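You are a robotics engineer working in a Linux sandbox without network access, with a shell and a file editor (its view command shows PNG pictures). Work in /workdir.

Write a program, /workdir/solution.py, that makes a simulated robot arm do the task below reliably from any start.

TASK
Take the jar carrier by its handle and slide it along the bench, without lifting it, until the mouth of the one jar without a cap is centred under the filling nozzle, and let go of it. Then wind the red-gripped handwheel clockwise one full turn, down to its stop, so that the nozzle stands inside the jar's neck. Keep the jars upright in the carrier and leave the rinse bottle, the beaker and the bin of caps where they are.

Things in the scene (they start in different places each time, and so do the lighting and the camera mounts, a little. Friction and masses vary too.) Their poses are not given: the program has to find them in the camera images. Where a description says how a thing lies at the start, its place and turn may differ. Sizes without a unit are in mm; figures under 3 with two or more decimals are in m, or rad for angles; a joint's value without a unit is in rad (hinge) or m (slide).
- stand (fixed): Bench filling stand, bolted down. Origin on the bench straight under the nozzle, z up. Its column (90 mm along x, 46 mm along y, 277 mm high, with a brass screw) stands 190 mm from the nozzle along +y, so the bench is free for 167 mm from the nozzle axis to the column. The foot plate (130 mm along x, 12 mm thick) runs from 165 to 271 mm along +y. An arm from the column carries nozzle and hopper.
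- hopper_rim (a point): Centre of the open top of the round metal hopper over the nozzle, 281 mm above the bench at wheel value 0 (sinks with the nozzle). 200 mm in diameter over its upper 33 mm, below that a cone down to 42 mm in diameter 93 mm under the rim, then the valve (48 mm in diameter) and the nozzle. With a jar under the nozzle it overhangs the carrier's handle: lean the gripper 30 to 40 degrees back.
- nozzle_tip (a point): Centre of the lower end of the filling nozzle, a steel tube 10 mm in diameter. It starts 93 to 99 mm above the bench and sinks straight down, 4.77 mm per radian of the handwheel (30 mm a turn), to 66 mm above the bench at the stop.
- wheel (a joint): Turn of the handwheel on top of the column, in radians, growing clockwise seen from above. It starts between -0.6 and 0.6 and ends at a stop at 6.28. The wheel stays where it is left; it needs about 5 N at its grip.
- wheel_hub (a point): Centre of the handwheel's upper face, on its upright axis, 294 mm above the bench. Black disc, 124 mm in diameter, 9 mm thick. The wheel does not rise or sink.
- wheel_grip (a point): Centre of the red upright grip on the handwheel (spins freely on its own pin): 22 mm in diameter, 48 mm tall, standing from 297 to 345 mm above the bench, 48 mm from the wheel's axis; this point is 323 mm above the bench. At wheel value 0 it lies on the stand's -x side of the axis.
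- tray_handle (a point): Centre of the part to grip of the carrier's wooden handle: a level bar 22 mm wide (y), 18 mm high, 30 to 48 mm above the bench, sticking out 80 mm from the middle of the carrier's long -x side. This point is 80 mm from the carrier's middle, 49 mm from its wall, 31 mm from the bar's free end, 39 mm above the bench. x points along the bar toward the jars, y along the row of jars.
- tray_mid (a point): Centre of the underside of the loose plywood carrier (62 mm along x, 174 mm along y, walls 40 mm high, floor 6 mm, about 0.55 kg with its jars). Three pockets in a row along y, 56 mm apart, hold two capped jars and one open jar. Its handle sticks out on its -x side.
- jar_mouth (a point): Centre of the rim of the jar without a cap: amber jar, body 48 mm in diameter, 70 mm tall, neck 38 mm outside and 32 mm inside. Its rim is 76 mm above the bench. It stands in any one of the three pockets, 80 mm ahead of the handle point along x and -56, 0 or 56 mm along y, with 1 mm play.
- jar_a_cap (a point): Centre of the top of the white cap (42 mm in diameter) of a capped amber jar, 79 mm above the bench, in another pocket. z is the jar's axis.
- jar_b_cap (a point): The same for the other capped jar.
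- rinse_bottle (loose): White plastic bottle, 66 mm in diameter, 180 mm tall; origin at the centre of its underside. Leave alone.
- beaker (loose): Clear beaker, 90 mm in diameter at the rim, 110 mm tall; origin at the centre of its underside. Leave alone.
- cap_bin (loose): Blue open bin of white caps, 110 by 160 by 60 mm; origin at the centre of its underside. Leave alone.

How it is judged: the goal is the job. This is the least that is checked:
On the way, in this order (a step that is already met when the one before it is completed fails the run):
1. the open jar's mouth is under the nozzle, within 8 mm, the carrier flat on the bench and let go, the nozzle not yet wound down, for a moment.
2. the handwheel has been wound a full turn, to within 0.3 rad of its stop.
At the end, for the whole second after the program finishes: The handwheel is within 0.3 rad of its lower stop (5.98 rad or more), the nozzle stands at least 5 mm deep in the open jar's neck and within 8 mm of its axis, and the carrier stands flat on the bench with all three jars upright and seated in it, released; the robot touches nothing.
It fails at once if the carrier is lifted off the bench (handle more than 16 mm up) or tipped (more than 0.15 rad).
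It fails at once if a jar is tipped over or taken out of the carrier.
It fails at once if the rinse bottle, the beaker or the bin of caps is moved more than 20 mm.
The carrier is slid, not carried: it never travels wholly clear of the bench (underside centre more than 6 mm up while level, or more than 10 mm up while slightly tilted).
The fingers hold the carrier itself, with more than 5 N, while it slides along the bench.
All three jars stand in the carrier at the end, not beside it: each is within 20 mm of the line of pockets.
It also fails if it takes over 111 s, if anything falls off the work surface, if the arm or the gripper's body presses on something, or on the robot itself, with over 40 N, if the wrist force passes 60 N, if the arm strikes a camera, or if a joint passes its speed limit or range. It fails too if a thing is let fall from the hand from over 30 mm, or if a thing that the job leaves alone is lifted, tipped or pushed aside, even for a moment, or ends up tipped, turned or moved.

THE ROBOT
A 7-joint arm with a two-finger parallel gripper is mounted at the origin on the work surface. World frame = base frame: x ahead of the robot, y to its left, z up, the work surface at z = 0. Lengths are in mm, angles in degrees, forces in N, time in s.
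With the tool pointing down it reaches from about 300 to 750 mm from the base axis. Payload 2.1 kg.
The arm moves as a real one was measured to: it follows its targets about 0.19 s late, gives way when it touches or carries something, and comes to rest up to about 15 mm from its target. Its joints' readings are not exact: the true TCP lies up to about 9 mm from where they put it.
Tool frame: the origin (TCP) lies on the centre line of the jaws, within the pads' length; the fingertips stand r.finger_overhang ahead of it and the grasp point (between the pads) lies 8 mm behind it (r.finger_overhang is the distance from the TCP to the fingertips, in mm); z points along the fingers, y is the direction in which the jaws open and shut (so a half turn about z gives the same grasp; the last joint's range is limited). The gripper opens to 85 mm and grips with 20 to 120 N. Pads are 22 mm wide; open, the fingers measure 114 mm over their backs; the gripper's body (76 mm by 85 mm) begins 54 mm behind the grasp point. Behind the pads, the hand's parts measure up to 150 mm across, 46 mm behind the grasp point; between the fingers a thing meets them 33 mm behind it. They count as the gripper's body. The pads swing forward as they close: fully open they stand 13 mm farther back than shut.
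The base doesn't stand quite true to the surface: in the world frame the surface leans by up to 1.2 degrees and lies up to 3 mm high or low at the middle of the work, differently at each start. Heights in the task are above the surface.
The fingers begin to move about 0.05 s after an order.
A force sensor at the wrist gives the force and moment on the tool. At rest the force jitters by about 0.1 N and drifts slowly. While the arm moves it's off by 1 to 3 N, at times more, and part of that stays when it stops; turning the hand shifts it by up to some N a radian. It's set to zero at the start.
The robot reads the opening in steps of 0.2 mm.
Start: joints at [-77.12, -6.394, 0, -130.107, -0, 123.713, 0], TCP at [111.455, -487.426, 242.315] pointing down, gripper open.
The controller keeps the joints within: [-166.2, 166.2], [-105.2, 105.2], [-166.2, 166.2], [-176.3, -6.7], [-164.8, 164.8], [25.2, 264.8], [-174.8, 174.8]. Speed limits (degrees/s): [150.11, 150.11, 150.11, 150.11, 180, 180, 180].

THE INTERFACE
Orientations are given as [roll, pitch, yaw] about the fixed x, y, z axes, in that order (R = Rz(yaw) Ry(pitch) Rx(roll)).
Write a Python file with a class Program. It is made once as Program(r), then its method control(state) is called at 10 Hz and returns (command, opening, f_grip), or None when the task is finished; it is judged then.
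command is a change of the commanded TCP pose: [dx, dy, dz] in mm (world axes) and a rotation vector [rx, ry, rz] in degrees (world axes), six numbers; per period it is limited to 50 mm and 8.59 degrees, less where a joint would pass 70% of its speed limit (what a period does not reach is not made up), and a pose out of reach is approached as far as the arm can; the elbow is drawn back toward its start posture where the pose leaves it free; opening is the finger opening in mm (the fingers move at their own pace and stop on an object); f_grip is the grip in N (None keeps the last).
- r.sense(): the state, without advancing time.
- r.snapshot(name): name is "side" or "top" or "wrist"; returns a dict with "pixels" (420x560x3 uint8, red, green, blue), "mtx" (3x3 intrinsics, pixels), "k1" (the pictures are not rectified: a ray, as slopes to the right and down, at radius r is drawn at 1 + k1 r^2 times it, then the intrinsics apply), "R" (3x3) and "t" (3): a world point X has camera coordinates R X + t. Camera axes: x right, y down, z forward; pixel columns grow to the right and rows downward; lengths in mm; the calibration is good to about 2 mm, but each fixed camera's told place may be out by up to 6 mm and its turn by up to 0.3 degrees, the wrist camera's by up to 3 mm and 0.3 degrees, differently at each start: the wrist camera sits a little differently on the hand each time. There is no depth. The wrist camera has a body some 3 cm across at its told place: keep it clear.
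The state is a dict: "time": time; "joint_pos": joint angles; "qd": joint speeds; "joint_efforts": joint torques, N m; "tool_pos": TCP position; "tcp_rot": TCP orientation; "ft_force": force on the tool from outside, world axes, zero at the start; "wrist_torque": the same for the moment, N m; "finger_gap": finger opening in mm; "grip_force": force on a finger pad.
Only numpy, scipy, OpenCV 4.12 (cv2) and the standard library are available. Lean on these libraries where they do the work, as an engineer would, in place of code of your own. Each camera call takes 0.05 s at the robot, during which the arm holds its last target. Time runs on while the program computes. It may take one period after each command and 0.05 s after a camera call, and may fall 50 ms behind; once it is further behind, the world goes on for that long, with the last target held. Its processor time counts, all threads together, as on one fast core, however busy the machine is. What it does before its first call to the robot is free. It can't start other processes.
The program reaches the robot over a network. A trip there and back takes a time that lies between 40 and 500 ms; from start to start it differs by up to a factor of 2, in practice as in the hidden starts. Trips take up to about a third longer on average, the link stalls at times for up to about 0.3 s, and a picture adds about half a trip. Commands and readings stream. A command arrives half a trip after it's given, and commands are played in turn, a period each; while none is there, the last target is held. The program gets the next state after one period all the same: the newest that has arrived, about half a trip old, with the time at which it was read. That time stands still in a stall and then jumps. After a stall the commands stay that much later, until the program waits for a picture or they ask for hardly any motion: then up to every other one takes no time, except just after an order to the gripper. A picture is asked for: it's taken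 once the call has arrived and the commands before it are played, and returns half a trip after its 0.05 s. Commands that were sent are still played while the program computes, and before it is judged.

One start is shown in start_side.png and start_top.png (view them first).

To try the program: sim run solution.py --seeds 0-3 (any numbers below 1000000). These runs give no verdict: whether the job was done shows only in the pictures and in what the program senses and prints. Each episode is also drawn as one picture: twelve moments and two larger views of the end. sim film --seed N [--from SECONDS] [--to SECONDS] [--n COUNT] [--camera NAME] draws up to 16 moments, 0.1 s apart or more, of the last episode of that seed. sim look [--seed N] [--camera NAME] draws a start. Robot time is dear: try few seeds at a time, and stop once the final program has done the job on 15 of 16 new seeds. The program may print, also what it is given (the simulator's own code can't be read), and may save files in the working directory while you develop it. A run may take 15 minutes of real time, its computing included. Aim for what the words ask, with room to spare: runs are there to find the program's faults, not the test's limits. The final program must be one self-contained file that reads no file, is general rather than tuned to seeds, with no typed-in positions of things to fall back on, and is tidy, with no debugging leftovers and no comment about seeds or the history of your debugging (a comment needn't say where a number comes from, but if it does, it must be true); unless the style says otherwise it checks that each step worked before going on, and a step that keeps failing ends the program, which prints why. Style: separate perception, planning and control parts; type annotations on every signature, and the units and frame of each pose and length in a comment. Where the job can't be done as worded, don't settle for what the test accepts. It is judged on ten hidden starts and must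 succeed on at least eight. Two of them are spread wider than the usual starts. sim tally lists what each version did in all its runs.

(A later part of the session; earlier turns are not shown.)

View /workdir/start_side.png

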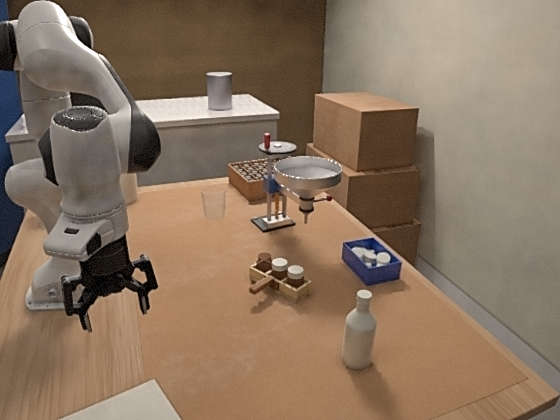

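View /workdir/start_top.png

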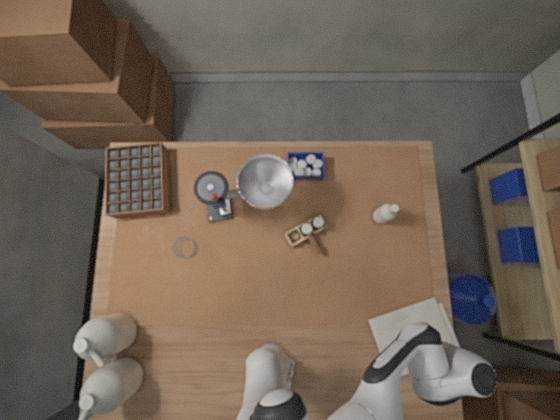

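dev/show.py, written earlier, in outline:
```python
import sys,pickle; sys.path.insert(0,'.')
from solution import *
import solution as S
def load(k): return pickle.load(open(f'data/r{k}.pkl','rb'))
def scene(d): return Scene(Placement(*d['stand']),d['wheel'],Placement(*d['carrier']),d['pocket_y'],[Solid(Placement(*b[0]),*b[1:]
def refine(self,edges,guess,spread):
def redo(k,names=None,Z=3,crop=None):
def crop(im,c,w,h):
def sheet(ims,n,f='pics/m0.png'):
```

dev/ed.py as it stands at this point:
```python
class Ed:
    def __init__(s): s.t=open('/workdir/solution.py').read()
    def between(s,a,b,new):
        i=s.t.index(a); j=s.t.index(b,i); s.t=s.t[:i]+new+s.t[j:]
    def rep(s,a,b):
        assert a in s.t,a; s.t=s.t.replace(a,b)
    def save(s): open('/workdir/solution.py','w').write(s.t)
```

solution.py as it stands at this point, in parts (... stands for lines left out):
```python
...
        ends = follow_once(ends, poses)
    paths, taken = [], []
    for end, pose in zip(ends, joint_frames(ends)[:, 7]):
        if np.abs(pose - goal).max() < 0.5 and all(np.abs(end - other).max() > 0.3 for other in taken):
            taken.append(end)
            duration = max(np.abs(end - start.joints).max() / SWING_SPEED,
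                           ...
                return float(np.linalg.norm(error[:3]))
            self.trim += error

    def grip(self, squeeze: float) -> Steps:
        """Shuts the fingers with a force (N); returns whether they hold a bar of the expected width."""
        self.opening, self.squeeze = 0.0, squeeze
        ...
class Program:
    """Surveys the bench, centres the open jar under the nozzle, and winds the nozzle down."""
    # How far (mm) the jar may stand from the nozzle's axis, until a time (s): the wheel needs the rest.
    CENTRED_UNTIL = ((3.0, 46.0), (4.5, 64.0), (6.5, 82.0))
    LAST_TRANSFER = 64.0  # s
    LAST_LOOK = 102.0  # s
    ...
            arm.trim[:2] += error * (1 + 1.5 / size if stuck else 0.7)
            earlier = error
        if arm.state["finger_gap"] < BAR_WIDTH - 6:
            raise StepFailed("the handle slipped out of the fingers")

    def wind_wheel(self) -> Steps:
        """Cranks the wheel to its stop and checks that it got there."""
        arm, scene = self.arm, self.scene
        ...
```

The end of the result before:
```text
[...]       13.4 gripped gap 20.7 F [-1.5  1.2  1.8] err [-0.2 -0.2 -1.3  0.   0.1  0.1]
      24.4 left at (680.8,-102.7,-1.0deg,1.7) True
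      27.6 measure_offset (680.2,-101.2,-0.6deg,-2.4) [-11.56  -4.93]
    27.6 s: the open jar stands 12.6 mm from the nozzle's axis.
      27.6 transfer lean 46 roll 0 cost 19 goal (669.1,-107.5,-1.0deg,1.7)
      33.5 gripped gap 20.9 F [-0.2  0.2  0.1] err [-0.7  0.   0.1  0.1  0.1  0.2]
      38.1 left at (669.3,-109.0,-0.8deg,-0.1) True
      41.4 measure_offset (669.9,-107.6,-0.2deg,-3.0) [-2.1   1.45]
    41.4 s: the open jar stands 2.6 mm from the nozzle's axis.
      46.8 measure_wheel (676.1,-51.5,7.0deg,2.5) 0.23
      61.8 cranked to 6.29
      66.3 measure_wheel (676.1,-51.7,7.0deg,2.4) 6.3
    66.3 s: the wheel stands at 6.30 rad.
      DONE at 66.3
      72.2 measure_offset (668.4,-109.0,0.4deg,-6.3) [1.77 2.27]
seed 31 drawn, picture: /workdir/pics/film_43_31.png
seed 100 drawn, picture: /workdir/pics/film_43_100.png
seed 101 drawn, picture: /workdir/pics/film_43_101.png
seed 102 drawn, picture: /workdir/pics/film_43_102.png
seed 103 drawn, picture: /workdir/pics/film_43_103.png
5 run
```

```bash
cd /workdir; python3 -c "
import sys;sys.path.insert(0,'dev')
from show import *
a=[];b=[]
for k in (100,101,102,103,31):
    L=load(k);name,i,sc,_=L['meas'][-1]
    p=Picture(L['shots'][i][1]);im=cv2.resize(L['shots'][i][1]['pixels'][...,::-1],None,fx=3,fy=3,interpolation=cv2.INTER_CUBIC)
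    a.append(crop(im,p.project(Placement(*sc['stand']).to_world([0,0,75]))*3,360,400))
for k in (100,101,102,103,31,9,29,22,48,50):
    L=load(k);s0,s1=L['shots'][1][1]['pixels'],L['shots'][-2][1]['pixels']
    d=cv2.absdiff(s0,s1)[150:420,180:423]
    b.append(cv2.resize(cv2.addWeighted(d,3,s0[150:420,180:423],.25,0)[...,::-1],(360,400)))
sheet(a+b,5);trace(31,13,25,4);trace(102,29,37,3)"
```

View /workdir/pics/m0.png

```text
13.2 reach [ 329.6 -334.9   32.5] e [ 0.2  0.2  1.2 -0.1 -0.1 -0. ] trim [ 1.5 -6.6 -0.4] F [-0.6  0.8  2. ] M [0.3 0.7 0.3] g 20.7 61 [ 86.1 137.3]
13.7 slide [ 329.7 -334.9   32.6] e [-4.  -3.6  1.3  0.  -0.2  0.1] trim [ 1.5 -6.6 -1. ] F [-2.2  1.5  2.1] M [0.3 1.2 0.6] g 20.7 61 [ 86.1 137.3]
14.1 slide [ 329.7 -334.9   32.5] e [-16.  -14.1   1.2   0.   -0.2   0.6] trim [ 1.5 -6.6 -1.4] F [-2.7  1.9  2.4] M [0.4 1.2 0.7] g 20.7 61 [ 86.1 137.4]
14.5 slide [ 332.1 -334.6   32.6] e [-31.7 -29.9   1.3  -0.1  -0.2   1.1] trim [ 1.5 -6.6 -1.4] F [-4.2 -0.2  3.9] M [0.2 1.1 0.3] g 20.7 61 [ 86.8 137.9]
14.9 slide [ 344.3 -329.5   32.8] e [-42.8 -45.3   1.5  -0.1  -0.4   0.9] trim [ 0.9 -5.9 -1.9] F [-2.7 -1.5  2.3] M [ 0.   1.2 -0.1] g 20.7 61 [ 90.1 139.4]
15.3 slide [ 364.5 -316.1   32.8] e [-49.3 -55.5   1.5  -0.1  -0.7   1. ] trim [-0.  -4.8 -2.1] F [-2.6 -2.   4.6] M [ 0.   0.9 -0.2] g 20.7 61 [ 95.3 141.2]
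15.7 slide [ 386.7 -299.2   32.9] e [-56.1 -64.2   1.6  -0.1  -1.    1.1] trim [-1.4 -3.2 -2. ] F [-3.3 -2.6  4.8] M [ 0.   0.7 -0.3] g 20.7 61 [101.5 143. ]
16.1 slide [ 415.9 -272.3   33.1] e [-56.6 -63.6   1.8  -0.1  -1.3   0.9] trim [-2.8 -1.5 -1.4] F [-3.1 -3.3  6. ] M [-0.1  0.3 -0.6] g 20.7 61 [110.6 145.3]
16.5 slide [ 442.5 -243.4   34. ] e [-59.4 -60.6   2.7  -0.1  -1.3   0.8] trim [-3.8 -0.3 -0.9] F [-2.5 -2.7  5.1] M [-0.2  0.5 -0.6] g 20.7 61 [119.5 147.6]
16.9 slide [ 469.4 -209.3   35.5] e [-59.8 -50.7   4.2  -0.1  -0.9   1.2] trim [-4.  -0.1 -1.2] F [-2.8 -2.7  2.2] M [-0.2  1.  -0.5] g 20.7 61 [128.1 150.4]
17.2 slide [ 492.1 -185.2   36.1] e [-61.3 -48.    4.8  -0.1  -0.9   1.4] trim [-3.5 -0.6 -1.7] F [-2.5 -2.   2.4] M [-0.2  1.  -0.4] g 20.7 61 [135.  152.1]
17.7 slide [ 519.9 -160.7   36.7] e [-53.1 -40.8   5.4  -0.1  -1.    1. ] trim [-2.8 -1.3 -1.8] F [-3.4 -2.9  3.9] M [-0.2  0.9 -0.5] g 20.7 61 [142.2 153.9]
18.1 slide [ 547.1 -138.9   37.2] e [-39.6 -31.1   5.9  -0.3  -1.1   0.6] trim [-2.3 -1.8 -1.7] F [-2.5 -2.2  3.5] M [-0.1  0.8 -0.5] g 20.7 61 [148.1 155.3]
18.4 slide [ 564.6 -125.1   37.5] e [-28.4 -22.9   6.2  -0.6  -1.4   0.5] trim [-2.  -2.1 -1.6] F [-2.7 -1.9  4.7] M [ 0.1  0.6 -0.4] g 20.7 61 [151.2 156. ]
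18.9 slide [ 581.  -112.6   38.1] e [-12.3 -10.7   6.8  -0.6  -1.4  -0.1] trim [-2.  -2.2 -1.4] F [-2.7 -1.8  5.3] M [ 0.   0.5 -0.5] g 20.7 61 [153.  156.7]
19.3 slide [ 586.3 -108.9   38.6] e [-7.  -6.9  7.3 -0.6 -1.2 -0.6] trim [-2.  -2.2 -0.9] F [-3.7 -2.7  6. ] M [ 0.   0.5 -0.4] g 20.7 61 [153.  156.8]
19.7 slide [ 586.7 -108.3   39. ] e [-6.6 -6.4  7.7 -0.7 -1.  -1.1] trim [ 2.4  3.4 -0.5] F [-2.8 -1.7  5.5] M [ 0.2  0.4 -0.2] g 20.7 61 [153.  156.8]
20.1 slide [ 587.1 -107.9   39.5] e [-6.2 -5.9  8.2 -0.8 -0.8 -1.5] trim [ 2.4  3.4 -0. ] F [-3.3 -2.2  5.9] M [ 0.2  0.4 -0.2] g 20.7 61 [152.8 156.8]
20.5 slide [ 590.  -105.4   39.8] e [-3.2 -3.4  8.5 -0.8 -0.7 -1.8] trim [2.4 3.4 0.5] F [-3.4 -2.3  6.1] M [ 0.1  0.4 -0.4] g 20.7 61 [152.8 156.8]
20.9 slide [ 590.2 -105.4   40.2] e [-3.1 -3.4  8.9 -0.9 -0.5 -1.9] trim [3.5 7.8 1. ] F [-2.8 -2.3  5.7] M [ 0.1  0.3 -0.4] g 20.7 61 [152.2 156.8]
21.2 slide [ 590.5 -105.2   40.5] e [-2.8 -3.2  9.2 -0.9 -0.3 -2. ] trim [3.5 7.8 1.4] F [-3.  -3.   5.4] M [-0.   0.4 -0.6] g 20.7 61 [151.8 156.7]
21.7 slide [ 591.3 -103.9   40.8] e [-2.  -1.9  9.5 -0.9 -0.3 -2.3] trim [ 3.6 11.6  1.8] F [-3.4 -2.9  5.7] M [ 0.1  0.4 -0.6] g 20.7 61 [151.8 156.7]
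22.1 slide [ 592.2 -103.1   40.8] e [-1.1 -1.1  9.5 -0.9 -0.3 -2.3] trim [ 3.6 11.6  2.2] F [-2.7 -2.5  5.3] M [ 0.   0.4 -0.6] g 20.7 61 [151.5 156.4]
22.5 slide [ 593.  -101.2   40.9] e [-0.3  0.8  9.6 -0.9 -0.4 -2.3] trim [ 3.6 11.6  2.4] F [-1.6 -3.5  4.8] M [-0.1  0.3 -0.8] g 20.7 61 [151.5 156.2]
22.9 release [ 593.2 -101.    41.1] e [-0.1  1.   9.8 -1.  -0.3 -2.4] trim [ 3.6 11.6  2.4] F [-2.6 -3.3  5.1] M [ 0.   0.5 -0.6] g 20.7 61 [151.5 156.2]
23.3 release [593.2 -96.1  37.8] e [-0.1  5.9  6.5 -1.2 -0.1 -1.6] trim [ 3.6 11.6  2.4] F [0.2 0.5 0.5] M [0. 1. 0.] g 40.4 0 [151.2 155.9]
23.7 release [591.5 -90.7  31.4] e [ 14.7  11.6 -15.8  -1.4   0.4  -0.9] trim [1.9 6.  1.2] F [ 0.4 -0.1  0. ] M [0. 1. 0.] g 54.0 0 [151.  155.6]
24.1 release [592.1 -92.4  32.7] e [ 40.7  10.6 -39.   -1.5   0.4  -0.9] trim [1.  3.1 0.7] F [-0.1  0.2  0.6] M [0. 1. 0.] g 54.0 0 [150.6 155.5]
24.7 free [ 567.6 -104.2   52.8] e [ 20.   -6.1 -27.8  -1.3   0.3  -2. ] trim [0.5 1.6 0.3] F [ 0.2 -0.1  0.3] M [0. 1. 0.] g 54.0 0 [147.4 155.5]
29.1 reach [532.1 -96.3  32.2] e [-0.1  0.5  1.   0.  -0.1 -0. ] trim [ 5.4 -1.6  0.2] F [ 0.2 -0.2 -0.2] M [-0.5  0.8  0. ] g 35.8 0 [ 94.5 150.8]
29.4 reach [532.2 -96.2  32.3] e [ 0.1  0.6  1.1  0.  -0.1 -0. ] trim [ 5.4 -1.6  0.2] F [-2.3 -0.5  3.5] M [-0.1  0.8  0.3] g 20.9 59 [ 94.6 150.8]
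29.7 slide [532.2 -96.2  32.3] e [ 3.5  7.6  1.1  0.  -0.1 -0. ] trim [ 5.5 -1.6  0.1] F [-2.2 -0.5  3.5] M [-0.1  0.8  0.3] g 20.9 59 [ 94.6 150.8]
30.0 slide [532.2 -96.2  32.3] e [ 4.1  8.9  1.1  0.  -0.1 -0. ] trim [ 5.5 -1.6 -0. ] F [-2.2 -0.5  3.5] M [-0.1  0.8  0.3] g 20.9 59 [ 94.6 150.8]
30.3 slide [532.2 -96.4  32.3] e [ 4.1  8.7  1.1  0.  -0.1 -0. ] trim [ 5.5 -1.6 -0.3] F [-0.6  1.9  1.7] M [0.2 0.7 0.5] g 20.9 59 [ 94.6 150.8]
30.6 slide [532.2 -96.6  32.3] e [ 4.1  8.5  1.1 -0.  -0.1 -0. ] trim [ 5.5 -1.6 -0.9] F [0.5 2.  1.3] M [0.2 0.6 0.4] g 20.9 59 [ 94.6 150.8]
30.9 slide [532.2 -96.6  32.3] e [ 4.1  8.5  1.1 -0.  -0.1 -0. ] trim [ 2.9 -7.3 -1.5] F [0.4 2.1 1.3] M [0.2 0.6 0.4] g 20.9 59 [ 94.6 150.8]
31.2 slide [532.2 -96.6  32.3] e [ 4.1  8.5  1.1 -0.  -0.1 -0. ] trim [ 2.9 -7.3 -2. ] F [0.4 2.1 1.5] M [0.2 0.6 0.4] g 20.9 59 [ 94.6 150.8]
31.5 slide [ 531.5 -100.4   32.1] e [ 3.4  4.7  0.9 -0.2 -0.1 -0.3] trim [ 2.9 -7.3 -2.2] F [0.2 2.7 3.6] M [0.7 0.3 0.5] g 20.9 59 [ 94.6 150.8]
31.8 slide [ 531.4 -100.7   32.1] e [ 3.3  4.4  0.9 -0.2 -0.1 -0.3] trim [ 0.7 -9.8 -2.3] F [0.3 2.4 3.5] M [0.7 0.3 0.5] g 20.9 59 [ 94.6 150.8]
32.1 slide [ 531.4 -100.7   32.1] e [ 3.3  4.4  0.9 -0.2 -0.1 -0.3] trim [ 0.7 -9.8 -2.4] F [0.3 2.5 3.5] M [0.7 0.3 0.5] g 20.9 59 [ 94.6 150.8]
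32.5 slide [ 531.  -103.    32.1] e [ 2.9  2.1  0.9 -0.2 -0.1 -0.5] trim [ 0.7 -9.8 -2.6] F [0.5 2.5 3. ] M [0.7 0.3 0.5] g 20.9 59 [ 94.6 150.8]
32.7 slide [ 530.8 -103.9   32.1] e [ 2.7  1.2  0.9 -0.2 -0.1 -0.6] trim [-1.  -9.8 -2.8] F [0.3 2.3 3.1] M [0.7 0.4 0.5] g 20.9 59 [ 94.6 150.8]
33.0 slide [ 530.8 -103.9   32.1] e [ 2.7  1.2  0.9 -0.2 -0.1 -0.6] trim [-1.  -9.8 -2.9] F [0.3 2.4 3.1] M [0.7 0.4 0.4] g 20.9 59 [ 94.6 150.8]
33.3 slide [ 530.8 -104.    32.1] e [ 2.7  1.2  0.9 -0.2 -0.1 -0.6] trim [-1.  -9.8 -3.2] F [0.5 2.9 2.9] M [0.8 0.4 0.4] g 20.9 59 [ 94.6 150.8]
33.6 slide [ 530.8 -104.    32.1] e [ 2.7  1.1  0.9 -0.2 -0.1 -0.6] trim [-4.9 -9.5 -3.4] F [0.6 2.9 2.8] M [0.8 0.4 0.4] g 20.9 59 [ 94.6 150.8]
34.0 slide [ 530.6 -104.9   32.1] e [ 2.5  0.2  0.9 -0.3 -0.1 -0.7] trim [-4.9 -9.5 -3.6] F [0.2 2.3 3.1] M [0.7 0.4 0.4] g 20.9 59 [ 94.6 150.8]
34.2 slide [ 530.1 -106.3   32. ] e [ 2.  -1.2  0.8 -0.3 -0.2 -0.7] trim [-4.9 -9.5 -3.6] F [0.7 2.3 4. ] M [1.  0.2 0.4] g 20.9 59 [ 94.6 150.8]
34.5 slide [ 530.1 -106.4   32. ] e [ 2.  -1.3  0.8 -0.3 -0.2 -0.7] trim [-6.1 -7.5 -3.6] F [0.8 2.3 4. ] M [0.9 0.2 0.4] g 20.9 59 [ 94.6 150.8]
34.9 slide [ 530.1 -106.4   32. ] e [ 2.  -1.3  0.8 -0.3 -0.2 -0.7] trim [-6.1 -7.5 -3.6] F [0.9 2.3 4.1] M [0.9 0.2 0.4] g 20.9 59 [ 94.6 150.8]
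35.1 release [ 530.  -106.4   32. ] e [ 1.9 -1.3  0.8 -0.3 -0.2 -0.7] trim [-6.1 -7.5 -3.6] F [1.4 1.8 4.2] M [0.9 0.  0.2] g 20.9 59 [ 94.6 150.8]
35.4 release [ 530.  -106.4   32. ] e [ 1.9 -1.3  0.8 -0.3 -0.2 -0.7] trim [-6.1 -7.5 -3.6] F [1.3 1.8 4.3] M [0.9 0.  0.2] g 20.9 59 [ 94.6 150.8]
35.8 release [ 527.2 -107.3   30. ] e [-1.  -2.2 -1.2 -0.5 -0.1 -0.5] trim [-6.1 -7.5 -3.6] F [ 0.8 -0.3 -0.5] M [-0.5  0.8  0. ] g 38.1 0 [ 94.6 150.8]
36.0 release [ 522.8 -109.9   26.6] e [  2.    0.5 -15.3  -0.7   0.1  -0.4] trim [-3.8 -4.6 -2.2] F [ 0.1 -0.1 -0.2] M [-0.5  0.8  0. ] g 54.0 0 [ 94.6 150.8]
36.4 release [ 522.8 -109.9   26.6] e [ 16.7  11.  -36.8  -0.7   0.1  -0.4] trim [-2.3 -2.8 -1.4] F [ 0.1 -0.2  0. ] M [-0.5  0.8  0. ] g 54.0 0 [ 94.6 150.8]
36.7 release [ 522.6 -110.8   26.8] e [ 27.5  18.  -52.8  -0.8   0.1  -0.3] trim [-1.4 -1.7 -0.8] F [ 0.8  0.1 -0.3] M [-0.5  0.8  0. ] g 54.0 0 [ 94.4 150.8]
```

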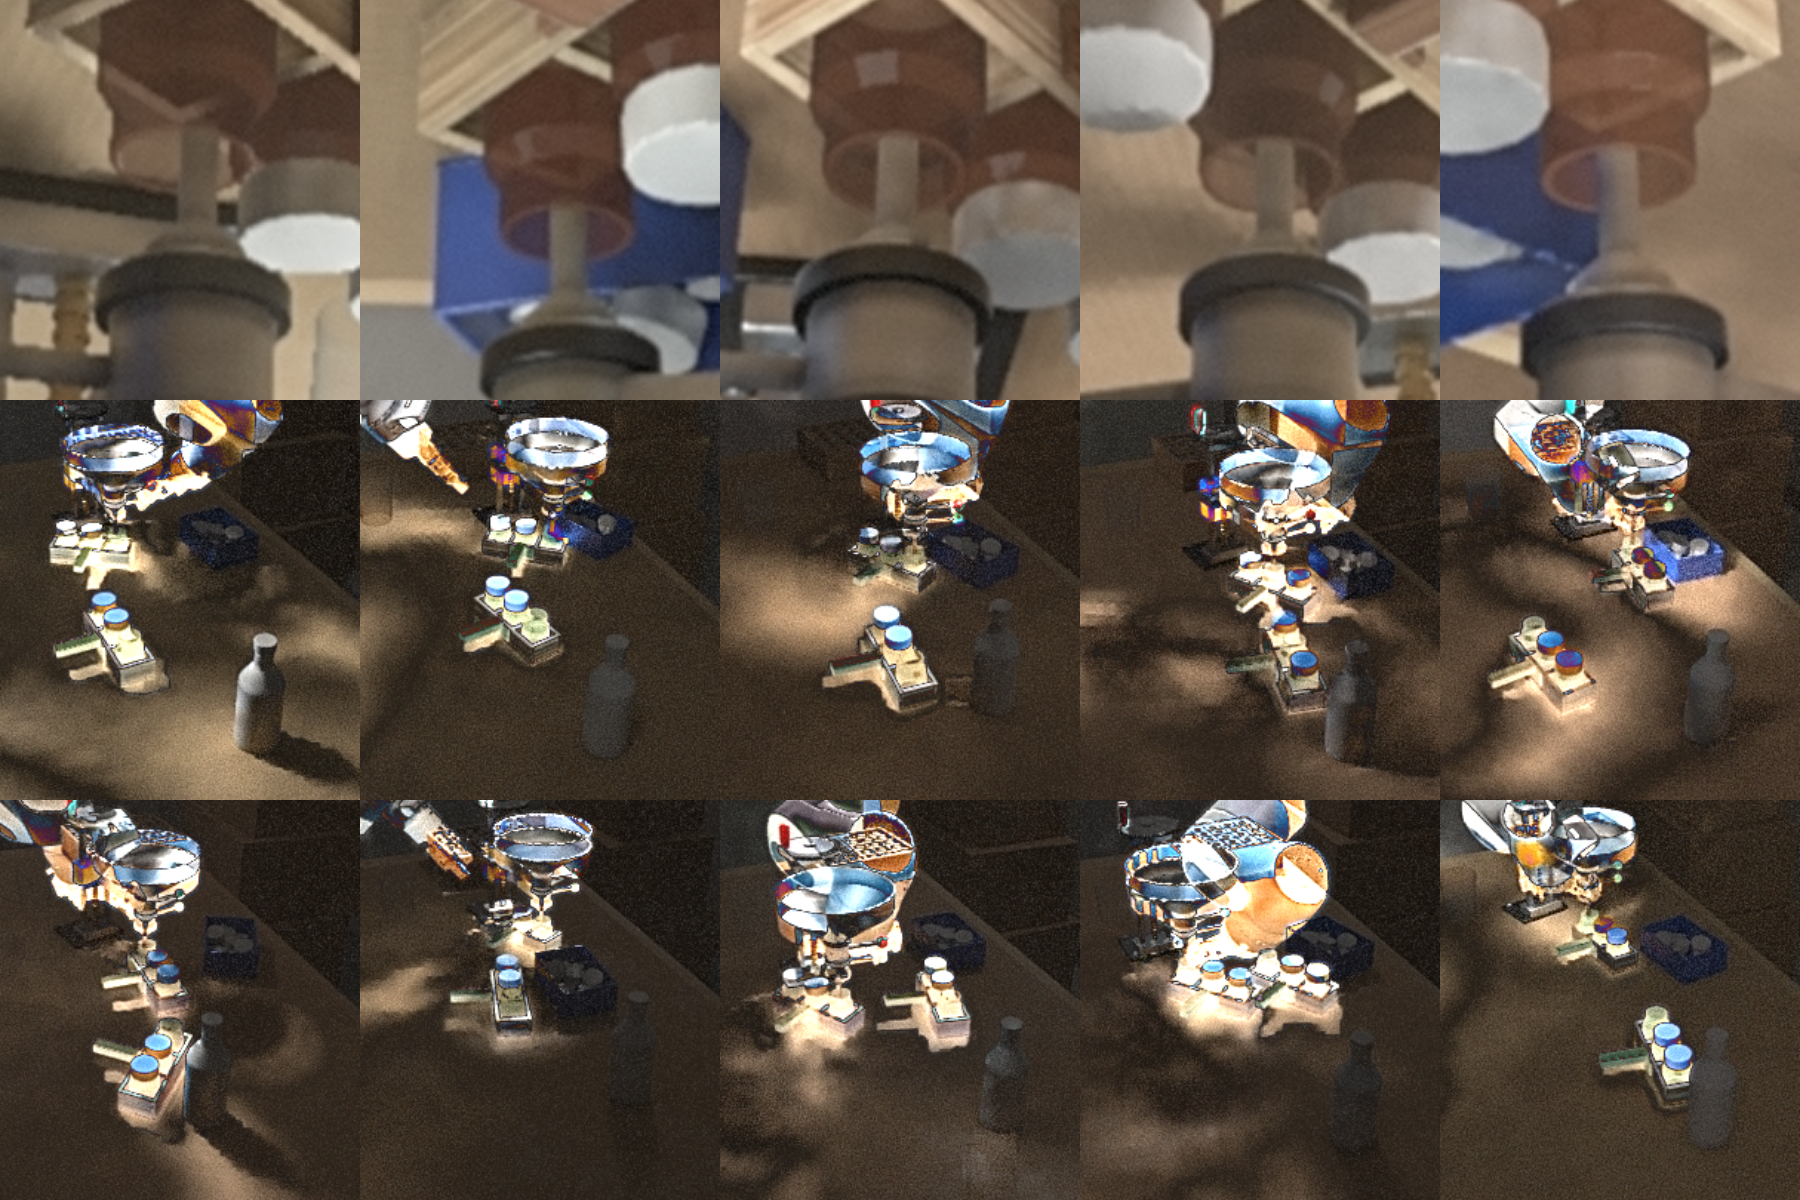

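```bash
cd /workdir; cat > dev/b10.py <<'EE'
from ed import Ed
e=Ed()
e.rep('''            raise StepFailed("the handle slipped out of the fingers")
''','''            raise StepFailed("the handle slipped out of the fingers")
        yield from arm.unload()
''')
e.rep('''    def grip(self, squeeze''','''    def unload(self) -> Steps:
        """Gives way to the force on the tool, so that the arm does not spring when the fingers open."""
        self.trim[:3] += np.clip(self.force * 1.5, -5, 5)  # mm per N, and mm
        for _ in range(4):
            yield from self.step(self.wanted)

    def grip(self, squeeze''')
e.rep("(6.5, 82.0)","(6.5, 85.0)")
e.rep('''        if np.abs(pose - goal).max() < 0.5 and all(''','''        arrives = np.all(np.abs(pose_error(goal, pose)) < [0.5, 0.5, 0.5, 0.01, 0.01, 0.01])
        if arrives and all(''')
e.save()
EE
(cd dev; python3 b10.py); python3 -c "
import sys;sys.path.insert(0,'dev')
from show import *
for k in (31,29,102,103,9):
    L=load(k);s=scene(L['meas'][0][2]);p0,p1=Picture(L['shots'][1][1]),Picture(L['shots'][-2][1]);r=[]
    for so in (s.bystanders[:1],s.bystanders[1:3]):
        m=(p0.silhouette(so,6)>.5).astype(np.uint8);g=[(lambda a:(a[...,0]-a[...,2])/(a[...,0]+a[...,2]))(p.rgb) for p in (p0,p1)]
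        W=cv2.findTransformECC(g[0],g[1],np.eye(2,3,dtype=np.float32),cv2.MOTION_TRANSLATION,(3,50,1e-4),m,1)[1];r.append(W[:,2].round(2))
    print(k,r)
"; awk 'length>120{print FILENAME":"FNR": "length}' solution.py; sed -n '/^# Planning: the arm/,/^# The job/p' solution.py
```

```text
31 [array([ 0.22, -0.14], dtype=float32), array([0.  , 0.03], dtype=float32)]
29 [array([-0.41,  0.04], dtype=float32), array([-0.02,  0.  ], dtype=float32)]
102 [array([0.31, 0.13], dtype=float32), array([0.05, 0.02], dtype=float32)]
103 [array([-0.25,  0.03], dtype=float32), array([-0.49, -0.12], dtype=float32)]
9 [array([-0.03,  0.03], dtype=float32), array([0.57, 0.1 ], dtype=float32)]
solution.py:117: 123
solution.py:504: 121
solution.py:760: 122
solution.py:853: 122
solution.py:881: 123
solution.py:1000: 127
solution.py:1001: 124
solution.py:1100: 125
solution.py:1152: 128
# Planning: the arm
# ======================================================================================
PERIOD = 0.1  # s
START_JOINTS = np.radians([-77.12, -6.394, 0, -130.107, 0, 123.713, 0])
JOINT_LOW = np.radians([-166.2, -105.2, -166.2, -176.3, -164.8, 25.2, -174.8])
JOINT_HIGH = np.radians([166.2, 105.2, 166.2, -6.7, 164.8, 264.8, 174.8])
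JOINT_STEP = np.radians(7.5)  # most that a joint is asked to turn in a period
POSTURE_PULL = 0.08 * np.array([0, 1, 1, 1, 1, 1, 0])  # per period; fitted to the controller's behaviour
# Modified Denavit-Hartenberg rows: a (mm), d (mm), twist (degrees).
LINKS = np.array([make_pose(Rotation.from_euler("x", twist, degrees=True).as_matrix(),
                            [a, -d * np.sin(np.radians(twist)), d * np.cos(np.radians(twist))])
                  for a, d, twist in ((0, 333, 0), (0, 0, -90), (0, 316, 90), (82.5, 0, 90),
                                      (-82.5, 384, -90), (0, 0, 90), (88, 0, 90))])
TOOL_LENGTH = 269.4  # mm, from the last joint's frame to the TCP
BASE_COLUMN = Solid(Placement(0, 0), (0, 400), radius=90)
# Spheres are rows of x, y, z, radius (mm). These cover the forearm, in the fifth joint's frame.
FOREARM_SPHERES = np.array([[0, 0, 0, 58], [0, 80, 0, 52], [0, 75, -80, 42], [0, 50, -160, 48],
                            [0, 0, -240, 64], [0, 0, -330, 68]], float)
# These cover the carrier's box, in its own frame.
CARRIER_SPHERES = np.array([[x, y, 20, 8] for x in (-25, 0, 25) for y in np.linspace(-81, 81, 9)
                            if x or abs(y) > 80], float)


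def hand_spheres(opening: float) -> Array:
    """Spheres (mm, tool frame) that cover fingers, gripper, camera and wrist at a finger opening (mm)."""
    pad, knuckle = opening / 2, 44 + 0.15 * opening
    finger = np.array([[0, pad + 5, 1, 11], [0, pad + 9, -18, 13], [0, (pad + knuckle) / 2 + 6, -36, 17],
                       [0, knuckle, -55, 19], [0, 36, -82, 26]])
    body = [[16, 0, -82, 26], [-16, 0, -82, 26], [0, 0, -110, 44], [0, 0, -148, 44], [0, 0, -190, 48],
            [48, 48, -186, 36], [0, 0, -238, 50], [0, 0, -280, 53], [-84, 14, -132, 24]]
    return np.vstack([finger, finger * [1, -1, 1, 1], body])


def place_spheres(spheres: Array, poses: Array) -> Array:
    """World centres (mm) of spheres fixed in frames with the given poses (..., 4, 4)."""
    centres = spheres[:, :3] @ np.swapaxes(poses[..., :3, :3], -1, -2) + poses[..., None, :3, 3]
    return centres.astype(np.float32)


def joint_frames(joints: Array) -> Array:
    """Poses (n, 8, 4, 4) of the seven joints' frames and of the TCP, for joint angles (n, 7)."""
    turns = np.tile(np.eye(4), (len(joints), 7, 1, 1))
    turns[..., 0, 0] = turns[..., 1, 1] = np.cos(joints)
    turns[..., 1, 0] = np.sin(joints)
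    turns[..., 0, 1] = -turns[..., 1, 0]
    steps = LINKS @ turns
    frames = [steps[:, 0]]
    for i in range(1, 7):
        frames.append(frames[-1] @ steps[:, i])
    frames.append(frames[-1] @ make_pose(np.eye(3), [0, 0, TOOL_LENGTH]))
    return np.stack(frames, 1)


def pose_error(goal: Array, pose: Array) -> Array:
    """Shift (mm) and rotation vector (rad), world axes, that take `pose` to `goal`; both may be stacks."""
    turn = Rotation.from_matrix(goal[..., :3, :3] @ np.swapaxes(pose[..., :3, :3], -1, -2)).as_rotvec()
    return np.concatenate([goal[..., :3, 3] - pose[..., :3, 3], turn], -1)


def displaced(pose: Array, change: Array) -> Array:
    """The pose after a shift (mm) and a rotation vector (rad) about its own origin, world axes."""
    return make_pose(Rotation.from_rotvec(change[3:]).as_matrix() @ pose[:3, :3], pose[:3, 3] + change[:3])


def follow_once(joints: Array, goals: Array, periods: float = 1.0) -> Array:
    """Joint angles (n, 7) that the robot's controller is expected to choose for the next poses (n, 4, 4)."""
    for pull in (periods * POSTURE_PULL * (START_JOINTS - joints), np.zeros_like(joints)):
        frames = joint_frames(joints)
        axes, levers = frames[:, :7, :3, 2], (frames[:, 7:, :3, 3] - frames[:, :7, :3, 3]) / 1000
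        transposed = np.concatenate([np.cross(axes, levers), axes], -1)
        jacobian = np.swapaxes(transposed, 1, 2)
        error = pose_error(goals, frames[:, 7]) * [1e-3, 1e-3, 1e-3, 1, 1, 1]
        rest = np.linalg.solve(jacobian @ transposed + 1e-4 * np.eye(6), error[..., None] - jacobian @ pull[..., None])
        joints = np.clip(joints + pull + (transposed @ rest)[..., 0], JOINT_LOW, JOINT_HIGH)
    return joints


# ======================================================================================
# Planning: paths (stacks of poses, one a period) and their costs
# ======================================================================================
FREE_SPEED, FREE_TURN = 220.0, np.radians(40)  # mm/s and rad/s, means over a move
SWING_SPEED = np.radians(45)  # rad/s, of the fastest joint
NEAR_SPEED = 90.0  # mm/s, close to a thing
SLIDE_SPEED, SLIDE_TURN = 70.0, np.radians(18)  # mm/s and rad/s, with the carrier
WIDE_OPEN, HALF_OPEN = 85.0, 54.0  # mm
GOOD_CLEARANCE, LEAST_CLEARANCE = 45.0, 12.0  # mm
LAST_RESORT_CLEARANCE = 4.0  # mm, when nothing keeps the least
STAND_OFF = 65.0  # mm, along the tool's axis before and after a grasp


@dataclass(frozen=True)
class Posture:
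    """Where the arm is told to be."""
    pose: Array  # TCP, world frame
    joints: Array  # rad


def tool_rotation(yaw: float, lean: float, roll: float = 0.0) -> Array:
    """The tool pointing down with its x along `yaw`, leant back, then rolled about that heading (rad)."""
    return Rotation.from_euler("ZXY", [yaw, roll, -lean]).as_matrix() @ np.diag([1.0, -1.0, -1.0])


def backed_off(pose: Array, distance: float) -> Array:
    """The pose drawn back along the tool's axis by a distance (mm)."""
    return pose @ make_pose(np.eye(3), [0, 0, -distance])


def raised(pose: Array, height: float) -> Array:
    """The pose lifted by a height (mm)."""
    return make_pose(pose[:3, :3], pose[:3, 3] + [0, 0, height])


def easing(duration: float) -> Array:
    """Shares (n, 1) of a move done after each period, starting and ending gently; duration in s."""
    u = np.linspace(0, 1, int(np.ceil(duration / PERIOD)) + 3)[1:, None]
    return u * u * (3 - 2 * u)


def blend(start: Array, end: Array, shares: Array) -> Array:
    """Poses at shares (n, 1) of the straight way from one pose to another."""
    change = shares * pose_error(end, start)
    poses = np.tile(np.eye(4), (len(shares), 1, 1))
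    poses[:, :3, :3] = Rotation.from_rotvec(change[:, 3:]).as_matrix() @ start[:3, :3]
    poses[:, :3, 3] = start[:3, 3] + change[:, :3]
    return poses


def glide(poses: Sequence[Array], speed: float = FREE_SPEED, turn: float = FREE_TURN) -> Array:
    """A path through poses, straight from each to the next (speed in mm/s, turn in rad/s)."""
    legs = []
    for start, end in zip(poses, poses[1:]):
        change = pose_error(end, start)
        legs.append(blend(start, end, easing(max(np.linalg.norm(change[:3]) / speed, np.linalg.norm(change[3:]) / turn))))
    return np.concatenate(legs)


def crowding(clearance: Array) -> Array:
    """Cost (s) of passing close to things, from the clearance (mm) at each step of a path (the last axis)."""
    squeeze = np.maximum(1 - clearance / GOOD_CLEARANCE, 0) ** 2
    return 20 * squeeze.max(-1) + 10 * squeeze.mean(-1)


def rate_paths(paths: Sequence[Array], joints: Array, solids: Sequence[Solid], opening: float,
               measured: Sequence[Solid], least: float = LEAST_CLEARANCE) -> tuple[Array, Array]:
    """Cost (s) of each path and the joint angles (paths, 7) at its end.

    `joints` are the angles at the start, for all paths or for each. `measured` are solids whose
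    place the wrist camera has given, so that the hand may pass them more closely.
    A path costs infinitely much if the arm cannot follow it or comes nearer than `least` (mm) to anything.
    """
    stride = 2
    lengths = np.array([len(path) for path in paths])
    steps = np.arange(stride - 1, lengths.max() + 2 * stride, stride)
    poses = np.stack([path[np.minimum(steps, len(path) - 1)] for path in paths])
    track = [np.broadcast_to(joints, (len(paths), 7))]
    for i, step in enumerate(steps):
        moving = (step < lengths + 2 * stride)[:, None]
        track.append(np.where(moving, follow_once(track[-1], poses[:, i], stride), track[-1]))
    track = np.stack(track, 1)
    frames = joint_frames(track[:, 1:].reshape(-1, 7)).reshape(len(paths), -1, 8, 4, 4)

    spheres = hand_spheres(opening)
    hand, forearm = place_spheres(spheres, poses), place_spheres(FOREARM_SPHERES, frames[:, :, 4])
    centres, radii = np.concatenate([hand, forearm], 2), np.r_[spheres[:, 3], FOREARM_SPHERES[:, 3]]
    gaps = np.minimum(distance_to([*solids, BASE_COLUMN], centres), distance_to(measured, centres) + 12)
    clearance = (gaps - radii).min(2)
    cost = lengths * PERIOD + crowding(clearance)
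    too_near = clearance.min(1) < np.minimum(least, clearance[:, 0] - 2)

    room = np.degrees(np.minimum(track - JOINT_LOW, JOINT_HIGH - track)[:, 1:].min((1, 2)))
    haste = np.abs(np.diff(track, axis=1)).max((1, 2)) / (stride * JOINT_STEP)
    miss = np.linalg.norm(frames[:, :, 7, :3, 3] - poses[:, :, :3, 3], axis=-1).max(1)
    stretch = np.degrees(track[:, 1:, 3].max(1)) + 60  # degrees by which the elbow is too nearly straight
    # A straight wrist that is turned out of the arm's plane makes the joints race.
    awkward = np.maximum(1 - np.abs(track[..., 5] - np.pi) / 0.3, 0) * np.minimum(np.abs(track[..., 4]), 1)
    cost += 8 * np.maximum(1 - room / 15, 0) ** 2 + 4 * np.maximum(haste - 0.5, 0) + np.maximum(stretch, 0) / 4
    # So does the way back from a wrist left turned far out, above all if it is bent backward.
    twist, backward = np.abs(track[:, -1, 4]), track[:, -1, 5] > np.pi
    cost += 4 * awkward.max(1) + 8 * awkward[:, -1]
    cost += np.where(backward, 10 * np.maximum(twist - 0.5, 0), 3 * np.maximum(twist - 1.7, 0))
    return np.where(too_near | (room < 2) | (miss > 6) | (haste > 2.5), np.inf, cost), track[:, -1]


def swings(start: Posture, goal: Array) -> list[Array]:
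    """Paths that turn all joints evenly, one to each wrist posture that reaches the goal pose."""
    wrists = np.radians([[0, 120, 0], [80, 145, -90], [-80, 145, 90], [0, 215, 0]])
    ends = np.hstack([np.tile([np.arctan2(goal[1, 3], goal[0, 3]), 0, 0, -2.3], (len(wrists), 1)), wrists])
    for poses in np.stack([blend(pose, goal, easing(1.2)) for pose in joint_frames(ends)[:, 7]], 1):
        ends = follow_once(ends, poses)
    paths, taken = [], []
    for end, pose in zip(ends, joint_frames(ends)[:, 7]):
        arrives = np.all(np.abs(pose_error(goal, pose)) < [0.5, 0.5, 0.5, 0.01, 0.01, 0.01])
        if arrives and all(np.abs(end - other).max() > 0.3 for other in taken):
            taken.append(end)
            duration = max(np.abs(end - start.joints).max() / SWING_SPEED,
                           np.linalg.norm(goal[:3, 3] - start.pose[:3, 3]) / FREE_SPEED)
            path = joint_frames(start.joints + easing(duration) * (end - start.joints))[:, 7]
            paths.append(np.concatenate([path, [goal]]))
    return paths


def ways(start: Posture, goal: Array) -> list[Array]:
    """Free paths to a pose: straight, over the top, round the side, and by swinging the joints."""
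    middle = raised(displaced(start.pose, pose_error(goal, start.pose) / 2), 50)
    top = max(start.pose[2, 3], goal[2, 3]) + 40
    inward = np.r_[-middle[:2, 3] / np.linalg.norm(middle[:2, 3]), 0, 0, 0, 0]
    return swings(start, goal) + [glide([start.pose, *via, goal]) for via in (
        [], [raised(goal, top - goal[2, 3])], [raised(start.pose, top - start.pose[2, 3])], [backed_off(goal, 90)],
        [displaced(middle, 90 * inward)], [displaced(middle, np.array([0, -110, 0, 0, 0, 0]))])]


# ======================================================================================
# Planning: looks, carrier moves and the crank
# ======================================================================================
@dataclass(frozen=True)
class HandleGrasp:
    """A way to hold the carrier's handle."""
    lean: float  # rad, back from upright
    roll: float = 0.0  # rad, about the bar
    along: float = -88.0  # mm, the TCP's x in the carrier frame
    opening: float = HALF_OPEN  # mm, on the way in and out
    height: float = HANDLE_Z - 1  # mm, the TCP's z in the carrier frame

    def tool_pose(self, carrier: Placement) -> Array:
        """The TCP's pose when it holds the carrier at a place."""
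        return make_pose(tool_rotation(carrier.yaw, self.lean, self.roll), carrier.to_world([self.along, 0, self.height]))

    def carrier_in(self, tool: Array) -> Placement:
        """The place of the held carrier for a TCP pose."""
        yaw = np.arctan2(tool[0, 1], -tool[1, 1])
        x, y, z = tool[:3, 3] - rot_z(yaw) @ [self.along, 0, self.height]
        return Placement(x, y, yaw, z)


@dataclass(frozen=True)
class Transfer:
    """One move of the carrier: reach for the handle, then slide."""
    grasp: HandleGrasp
    reach: Array  # path
    slide: Array  # path
    goal: Placement
    cost: float  # s


LEANT_GRASPS = [HandleGrasp(np.radians(lean)) for lean in (30, 35, 40, 46)]
STEEP_GRASPS = [HandleGrasp(np.radians(lean)) for lean in (-8, 5, 18, 54)]
ROLLED_GRASPS = [HandleGrasp(np.radians(lean), np.radians(roll), along, 46.0)
                 for lean, roll, along in product((-20, -8, 5, 20, 35), (-30, 30, 40, 48), (-72, -94))]


def best_way(scene: Scene, start: Posture, goals: Sequence[tuple[Array, float]]) -> tuple[float, Array, Posture]:
    """The cheapest free path to any of the poses, each with an added cost (s): its cost, itself, and its end."""
    options = [(path, extra) for pose, extra in goals for path in ways(start, pose)]
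    costs, joints = rate_paths([path for path, _ in options], start.joints, scene.all_solids(), WIDE_OPEN, [scene.bench()])
    costs += [extra for _, extra in options]
    best = int(np.argmin(costs))
    return costs[best], options[best][0], Posture(options[best][0][-1], joints[best])


def plan_free_move(scene: Scene, start: Posture, goals: Sequence[tuple[Array, float]]) -> Array:
    """A path to one of the poses; by way of an upright pose near the robot if the direct ones are poor."""
    cost, path, _ = best_way(scene, start, goals)
    if cost > 12 + min(extra for _, extra in goals):
< truncated lines 278-309 >
...y:
    """A path to a view of the whole carrier."""
    landmarks = scene.carrier.to_world([[0, -56, 79], [0, 0, 79], [0, 56, 79], [-45, 0, 48], [-105, 0, 48]])
    views = [(scene.carrier.yaw + np.radians(turn), np.radians(lean), distance, abs(turn) / 12 + distance / 60)
             for turn, lean, distance in product((-30, 0, 25, 50, 80), (5, 20, 35, 46), (310, 380))]
    return plan_look(scene, start, camera, scene.carrier.to_world([-15, 0, 55]), landmarks, views)


def plan_nozzle_look(scene: Scene, start: Posture, camera: Array) -> Array:
    """A path to a view of the nozzle and the carrier under it."""
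    landmarks = scene.stand.to_world([[0, 0, 100], [0, 0, 140], [0, 0, 150]]) + rot_z(scene.carrier.yaw) @ [-30, 0, 0]
    views = [(scene.carrier.yaw + np.radians(turn), np.radians(lean), distance, abs(turn) / 12 + distance / 40)
             for turn, lean, distance in product((-20, 0, 20, 35), (30, 37, 44), (310, 345, 380))]
    return plan_look(scene, start, camera, scene.carrier.to_world([0, 0.7 * scene.pocket_y, 80]), landmarks, views)


def plan_wheel_look(scene: Scene, start: Posture, camera: Array) -> Array:
    """A path to a view of the wheel from above."""
    hub = scene.stand.to_world([0, COLUMN_Y, WHEEL_TOP + 10])
    heading = np.arctan2(hub[1], hub[0])
    views = [(heading + np.radians(turn), np.radians(lean), 300, abs(turn) / 30 + lean / 15)
             for turn, lean in product((-40, -20, 0, 20, 40), (0, 12, 25))]
    return plan_look(scene, start, camera, hub, hub[None], views)


def under_nozzle(scene: Scene, yaw: float) -> Placement:
    """The carrier's place, at a yaw (rad), with the open jar under the nozzle."""
    x, y, _ = scene.stand.origin - rot_z(yaw) @ [0, scene.pocket_y, 0]
    return Placement(x, y, yaw, scene.carrier.z)


def carrier_routes(scene: Scene, goal: Placement, detours: bool, least: float) -> list[tuple[float, list[Placement]]]:
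    """The best ways for the carrier to a goal, straight or by one place between, with their costs (s).

    `least` is the clearance (mm) it must keep from other things, unless it starts closer.
    """
    start, grasp, solids = scene.carrier, LEANT_GRASPS[0], scene.fixed_solids()
    routes = [[start, goal]]
    if detours:
        routes += [[start, end.shifted(by), goal] for end, by in product(
            (start, goal), ((-45, 0), (-110, 0), (-50, -70), (0, -100), (-45, 45)))]
        routes += [[start, Placement(min(start.x, goal.x) - by, start.y, goal.yaw, start.z), goal] for by in (0, 40)]
    rated = []
    for route in routes:
        tools = glide([grasp.tool_pose(place) for place in route], 2 * SLIDE_SPEED, 2 * SLIDE_TURN)
        poses = np.concatenate([[start.pose], tools @ np.linalg.inv(grasp.tool_pose(start)) @ start.pose])
        clearance = (distance_to(solids, place_spheres(CARRIER_SPHERES, poses)) - CARRIER_SPHERES[:, 3]).min(1)
        if clearance.min() >= min(least, clearance[0] - 2):
            rated.append((float(crowding(clearance)), 2 * len(poses) * PERIOD, route))
    return [(cost, route) for cost, _, route in sorted(rated, key=lambda item: item[0] + item[1])[:5]]


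def plan_transfer(scene: Scene, start: Posture, grasps: Sequence[HandleGrasp], goals: dict[Placement, float],
                  detours: bool = True, least: float = LEAST_CLEARANCE) -> Optional[Transfer]:
    """The cheapest transfer with one of the grasps to one of the goals, each with an added cost (s); or none."""
    fixed = scene.fixed_solids() + [grip_solid(scene.stand, scene.wheel)]
    opening = max(grasp.opening for grasp in grasps)
    spheres = hand_spheres(opening)
    reaches = []
    for grasp in grasps:
        pose = grasp.tool_pose(scene.carrier)
        if (distance_to(fixed, place_spheres(spheres, pose)) - spheres[:, 3]).min() > least:
            before = backed_off(pose, STAND_OFF)
            last = glide([before, pose], NEAR_SPEED)
            reaches += [(grasp, np.concatenate([way, last])) for way in ways(start, before)]
    if not reaches:
        return None
    measured = carrier_solids(scene.carrier, scene.pocket_y) + [scene.bench()]
    costs, joints = rate_paths([path for _, path in reaches], start.joints, fixed, opening, measured, least)
    costs += [4 * abs(grasp.roll) for grasp, _ in reaches]
    best_reach: dict[HandleGrasp, int] = {}
    for i in np.argsort(costs)[:np.isfinite(costs).sum()]:
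        best_reach.setdefault(reaches[i][0], i)
    routes = [(cost + extra, route) for goal, extra in goals.items()
              for cost, route in carrier_routes(scene, goal, detours, least)]
    options = list(product(list(best_reach.values())[:5], routes))
    if not options:
        return None
    slides = [glide([reaches[i][0].tool_pose(place) for place in route], SLIDE_SPEED, SLIDE_TURN) for i, (_, route) in options]
    with_retreat = [np.concatenate([slide, glide([slide[-1], backed_off(slide[-1], 1.7 * STAND_OFF)])]) for slide in slides]
    totals, _ = rate_paths(with_retreat, joints[[i for i, _ in options]], fixed, opening, [scene.bench()], least)
    totals += [costs[i] + route_cost for i, (route_cost, _) in options]
    best = int(np.argmin(totals))
    i, (_, route) = options[best]
    return Transfer(*reaches[i], slides[best], route[-1], totals[best]) if np.isfinite(totals[best]) else None


def plan_main_transfer(scene: Scene, start: Posture) -> Transfer:
    """Straight to the nozzle if there is room for that; else first out into the open, to be taken hold of anew."""
    heading = np.arctan2(scene.stand.y, scene.stand.x)
    goals = {under_nozzle(scene, heading + turn): 0.0 for turn in np.radians(np.arange(-35, 56, 10))}
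    for least in (LEAST_CLEARANCE, LAST_RESORT_CLEARANCE):
        direct = plan_transfer(scene, start, LEANT_GRASPS, goals, least=least)
        if direct and direct.cost < 40:
            return direct
        stops = {}
        for turn, back, aside in product((0.25, 0.7), (20, 110), (0, 130)):
            stop = under_nozzle(scene, heading + turn).shifted(rot_z(heading + turn) @ [-back, -aside, 0])
            onward = plan_transfer(replace(scene, carrier=stop), start, LEANT_GRASPS[2:3], goals, False, least)
            if onward and back + aside > 100:
                stops[stop] = onward.cost + 5
        staged = plan_transfer(scene, start, LEANT_GRASPS + STEEP_GRASPS, stops, least=least)
        if direct or staged:
            return min(filter(None, (direct, staged)), key=lambda transfer: transfer.cost)
        rolled = plan_transfer(scene, start, ROLLED_GRASPS, stops, least=least)
        if rolled:
            return rolled
    raise StepFailed("no safe way to take the carrier by its handle and slide it under the nozzle")


def plan_correction(scene: Scene, start: Posture, grasp: HandleGrasp) -> Transfer:
    """A short slide that centres the jar, with the same grasp as before if that is safe."""
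    goals = {under_nozzle(scene, scene.carrier.yaw): 0.0}
    transfer = plan_transfer(scene, start, [grasp], goals, detours=False, least=LAST_RESORT_CLEARANCE)
    return transfer or plan_main_transfer(scene, start)


def crank_path(stand: Placement, rotation: Array, values: Iterable[float]) -> Array:
    """The TCP's poses on the wheel's grip for a series of wheel values (rad), at a fixed tool rotation."""
    return np.array([make_pose(rotation, grip_point(stand, value) + [0, 0, 2]) for value in values])


def plan_crank_reach(scene: Scene, start: Posture) -> Array:
    """A path down onto the wheel's grip, with a tool rotation that lets the arm make the whole turn."""
    hub = scene.stand.to_world([0, COLUMN_Y, 0])
    reaches, wholes = [], []
    for turn, lean in product((-40, -20, 0, 20, 40), (0, 12, 24)):
        rotation = tool_rotation(np.arctan2(hub[1], hub[0]) + np.radians(turn), np.radians(lean))
        circle = crank_path(scene.stand, rotation, np.linspace(scene.wheel, WHEEL_STOP + 0.5, 50))
        above = raised(circle[0], STAND_OFF)
        reaches.append(np.concatenate([glide([start.pose, above]), glide([above, circle[0]], NEAR_SPEED)]))
        wholes.append(np.concatenate([reaches[-1], circle, glide([circle[-1], raised(circle[-1], STAND_OFF)])]))
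    costs, _ = rate_paths(wholes, start.joints, scene.bystanders, HALF_OPEN, stand_solids(scene.stand, scene.wheel))
    if not np.isfinite(costs).any():
        raise StepFailed("no safe way to turn the wheel")
    return reaches[int(np.argmin(costs))]


# ======================================================================================
# Control
# ======================================================================================
Steps = Generator[Array, None, Any]  # yields one pose change a period: mm and degrees, world axes


def off_track(path: Array, pose: Array) -> Array:
    """The way (x, y in mm, world axes) from a pose to a path, leaving out how far it lags along the path."""
    if len(path) < 3:
        return np.zeros(2)
    errors = pose_error(path, pose)[:, [0, 1, 5]] * [1, 1, 100]  # a turn counts as the shift it gives at 100 mm
    nearest = int(np.argmin(np.linalg.norm(errors, axis=1)))
    along = np.gradient(errors, axis=0)[nearest]
    return (errors[nearest] - along * (along @ errors[nearest]) / (along @ along + 1e-9))[:2]


class Arm:
    """Streams paths to the robot, trims its resting error, and watches the wrist force."""
    RESPONSE = 0.4  # s, for the arm to act on a command once it has it
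    FREE_FORCE = 22.0  # N, more than this means a collision

    def __init__(self, robot: Any) -> None:
        self.robot = robot
        self.state = robot.sense()
        self.joints = START_JOINTS  # rad, expected for the commanded pose
        self.commanded = joint_frames(START_JOINTS[None])[0, 7]
        self.wanted = self.commanded  # the commanded pose is this one displaced by the trim
        self.trim = np.zeros(6)  # mm and rad, world axes
        self.opening, self.squeeze = WIDE_OPEN, 40.0  # mm, N
        self.trip = 0.3  # s, to the robot and back
        self.force_zero = np.zeros(3)
        self.force_limit = self.FREE_FORCE

    @property
    def time(self) -> float:
        return float(self.state["time"])

    @property
    def pose(self) -> Array:
        """The TCP's pose as the robot reads it."""
        return make_pose(Rotation.from_euler("xyz", self.state["tcp_rot"], degrees=True).as_matrix(), self.state["tool_pos"])

    @property
    def force(self) -> Array:
        """Force on the tool (N, world axes) since it was last zeroed."""
        return np.asarray(self.state["ft_force"]) - self.force_zero

    def zero_force(self) -> None:
        self.force_zero = np.array(self.state["ft_force"], float)

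    def posture(self) -> Posture:
        """Where the next path starts."""
        return Posture(self.wanted, self.joints)

    def picture(self, name: str) -> Picture:
        shot = self.robot.snapshot(name)
        self.state = self.robot.sense()
        return Picture(shot)

    def timed_pictures(self, *names: str) -> list[Picture]:
        """Takes pictures, and learns the link's delay from the time they take."""
        before = self.time
        pictures = [self.picture(name) for name in names]
        self.trip = float(np.clip(((self.time - before) / len(names) - 0.05) / 1.5, 0.05, 0.65))
        return pictures

    def step(self, wanted: Array) -> Steps:
        """Commands the next pose, over several periods if one would turn a joint too fast."""
        self.wanted = wanted
        goal = displaced(wanted, self.trim)
        turn = np.abs(follow_once(self.joints[None], goal[None])[0] - self.joints).max()
        for left in range(int(turn / JOINT_STEP) + 1, 0, -1):
            change = pose_error(goal, self.commanded) / left
            self.commanded = displaced(self.commanded, change)
            self.joints = follow_once(self.joints[None], self.commanded[None])[0]
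            yield np.r_[change[:3], np.degrees(change[3:])]
            if np.linalg.norm(self.force) > self.force_limit:
                raise StepFailed(f"the hand met a force of {np.linalg.norm(self.force):.0f} N that it did not expect")

    def travel(self, path: Array) -> Steps:
        """Follows a free path, letting the trim fade."""
        for pose in path:
            self.trim *= 0.85
            yield from self.step(pose)

    def rest(self, each_period: Callable[[], None] = lambda: None) -> Steps:
        """Holds the pose until the commands have been played and the arm stands still."""
        began, earlier = self.time, self.state
        while self.time < began + self.trip + self.RESPONSE + 1.2:
            each_period()
            yield from self.step(self.wanted)
            if self.time > earlier["time"] + 0.05:
                speed = np.linalg.norm(np.subtract(self.state["tool_pos"], earlier["tool_pos"])) / (self.time - earlier["time"])
                if self.time > began + self.trip + self.RESPONSE and speed < 3:  # mm/s
                    break
                earlier = self.state
        self.joints = follow_once(np.radians(self.state["joint_pos"])[None], self.commanded[None], 0.0)[0]

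    def settle(self, shift: float, turn: float, tries: int) -> Steps:
        """Trims until the TCP is within a shift (mm) and a turn (rad) of the wanted pose; returns the shift left."""
        for left in range(tries, -1, -1):
            yield from self.rest()
            error = pose_error(self.wanted, self.pose)
            if not left or (np.linalg.norm(error[:3]) < shift and np.linalg.norm(error[3:]) < turn):
                return float(np.linalg.norm(error[:3]))
            self.trim += error

    def unload(self) -> Steps:
        """Gives way to the force on the tool, so that the arm does not spring when the fingers open."""
        self.trim[:3] += np.clip(self.force * 1.5, -5, 5)  # mm per N, and mm
        for _ in range(4):
            yield from self.step(self.wanted)

    def grip(self, squeeze: float) -> Steps:
        """Shuts the fingers with a force (N); returns whether they hold a bar of the expected width."""
        self.opening, self.squeeze = 0.0, squeeze
        began, gaps = self.time, []
        while self.time < began + self.trip + 2.0:
            yield from self.step(self.wanted)
            gaps.append(self.state["finger_gap"])
            if self.state["grip_force"] > 0.4 * squeeze and len(gaps) > 2 and abs(gaps[-3] - gaps[-1]) < 0.7:
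                return BAR_WIDTH - 5 < gaps[-1] < BAR_WIDTH + 9
        return False

    def let_go(self, opening: float) -> Steps:
        """Opens the fingers to an opening (mm)."""
        self.opening = opening
        began = self.time
        while self.state["finger_gap"] < opening - 8:
            if self.time > began + 3.0:
                raise StepFailed("the fingers do not open")
            yield from self.step(self.wanted)
        self.force_limit = self.FREE_FORCE


# ======================================================================================
# The job
```

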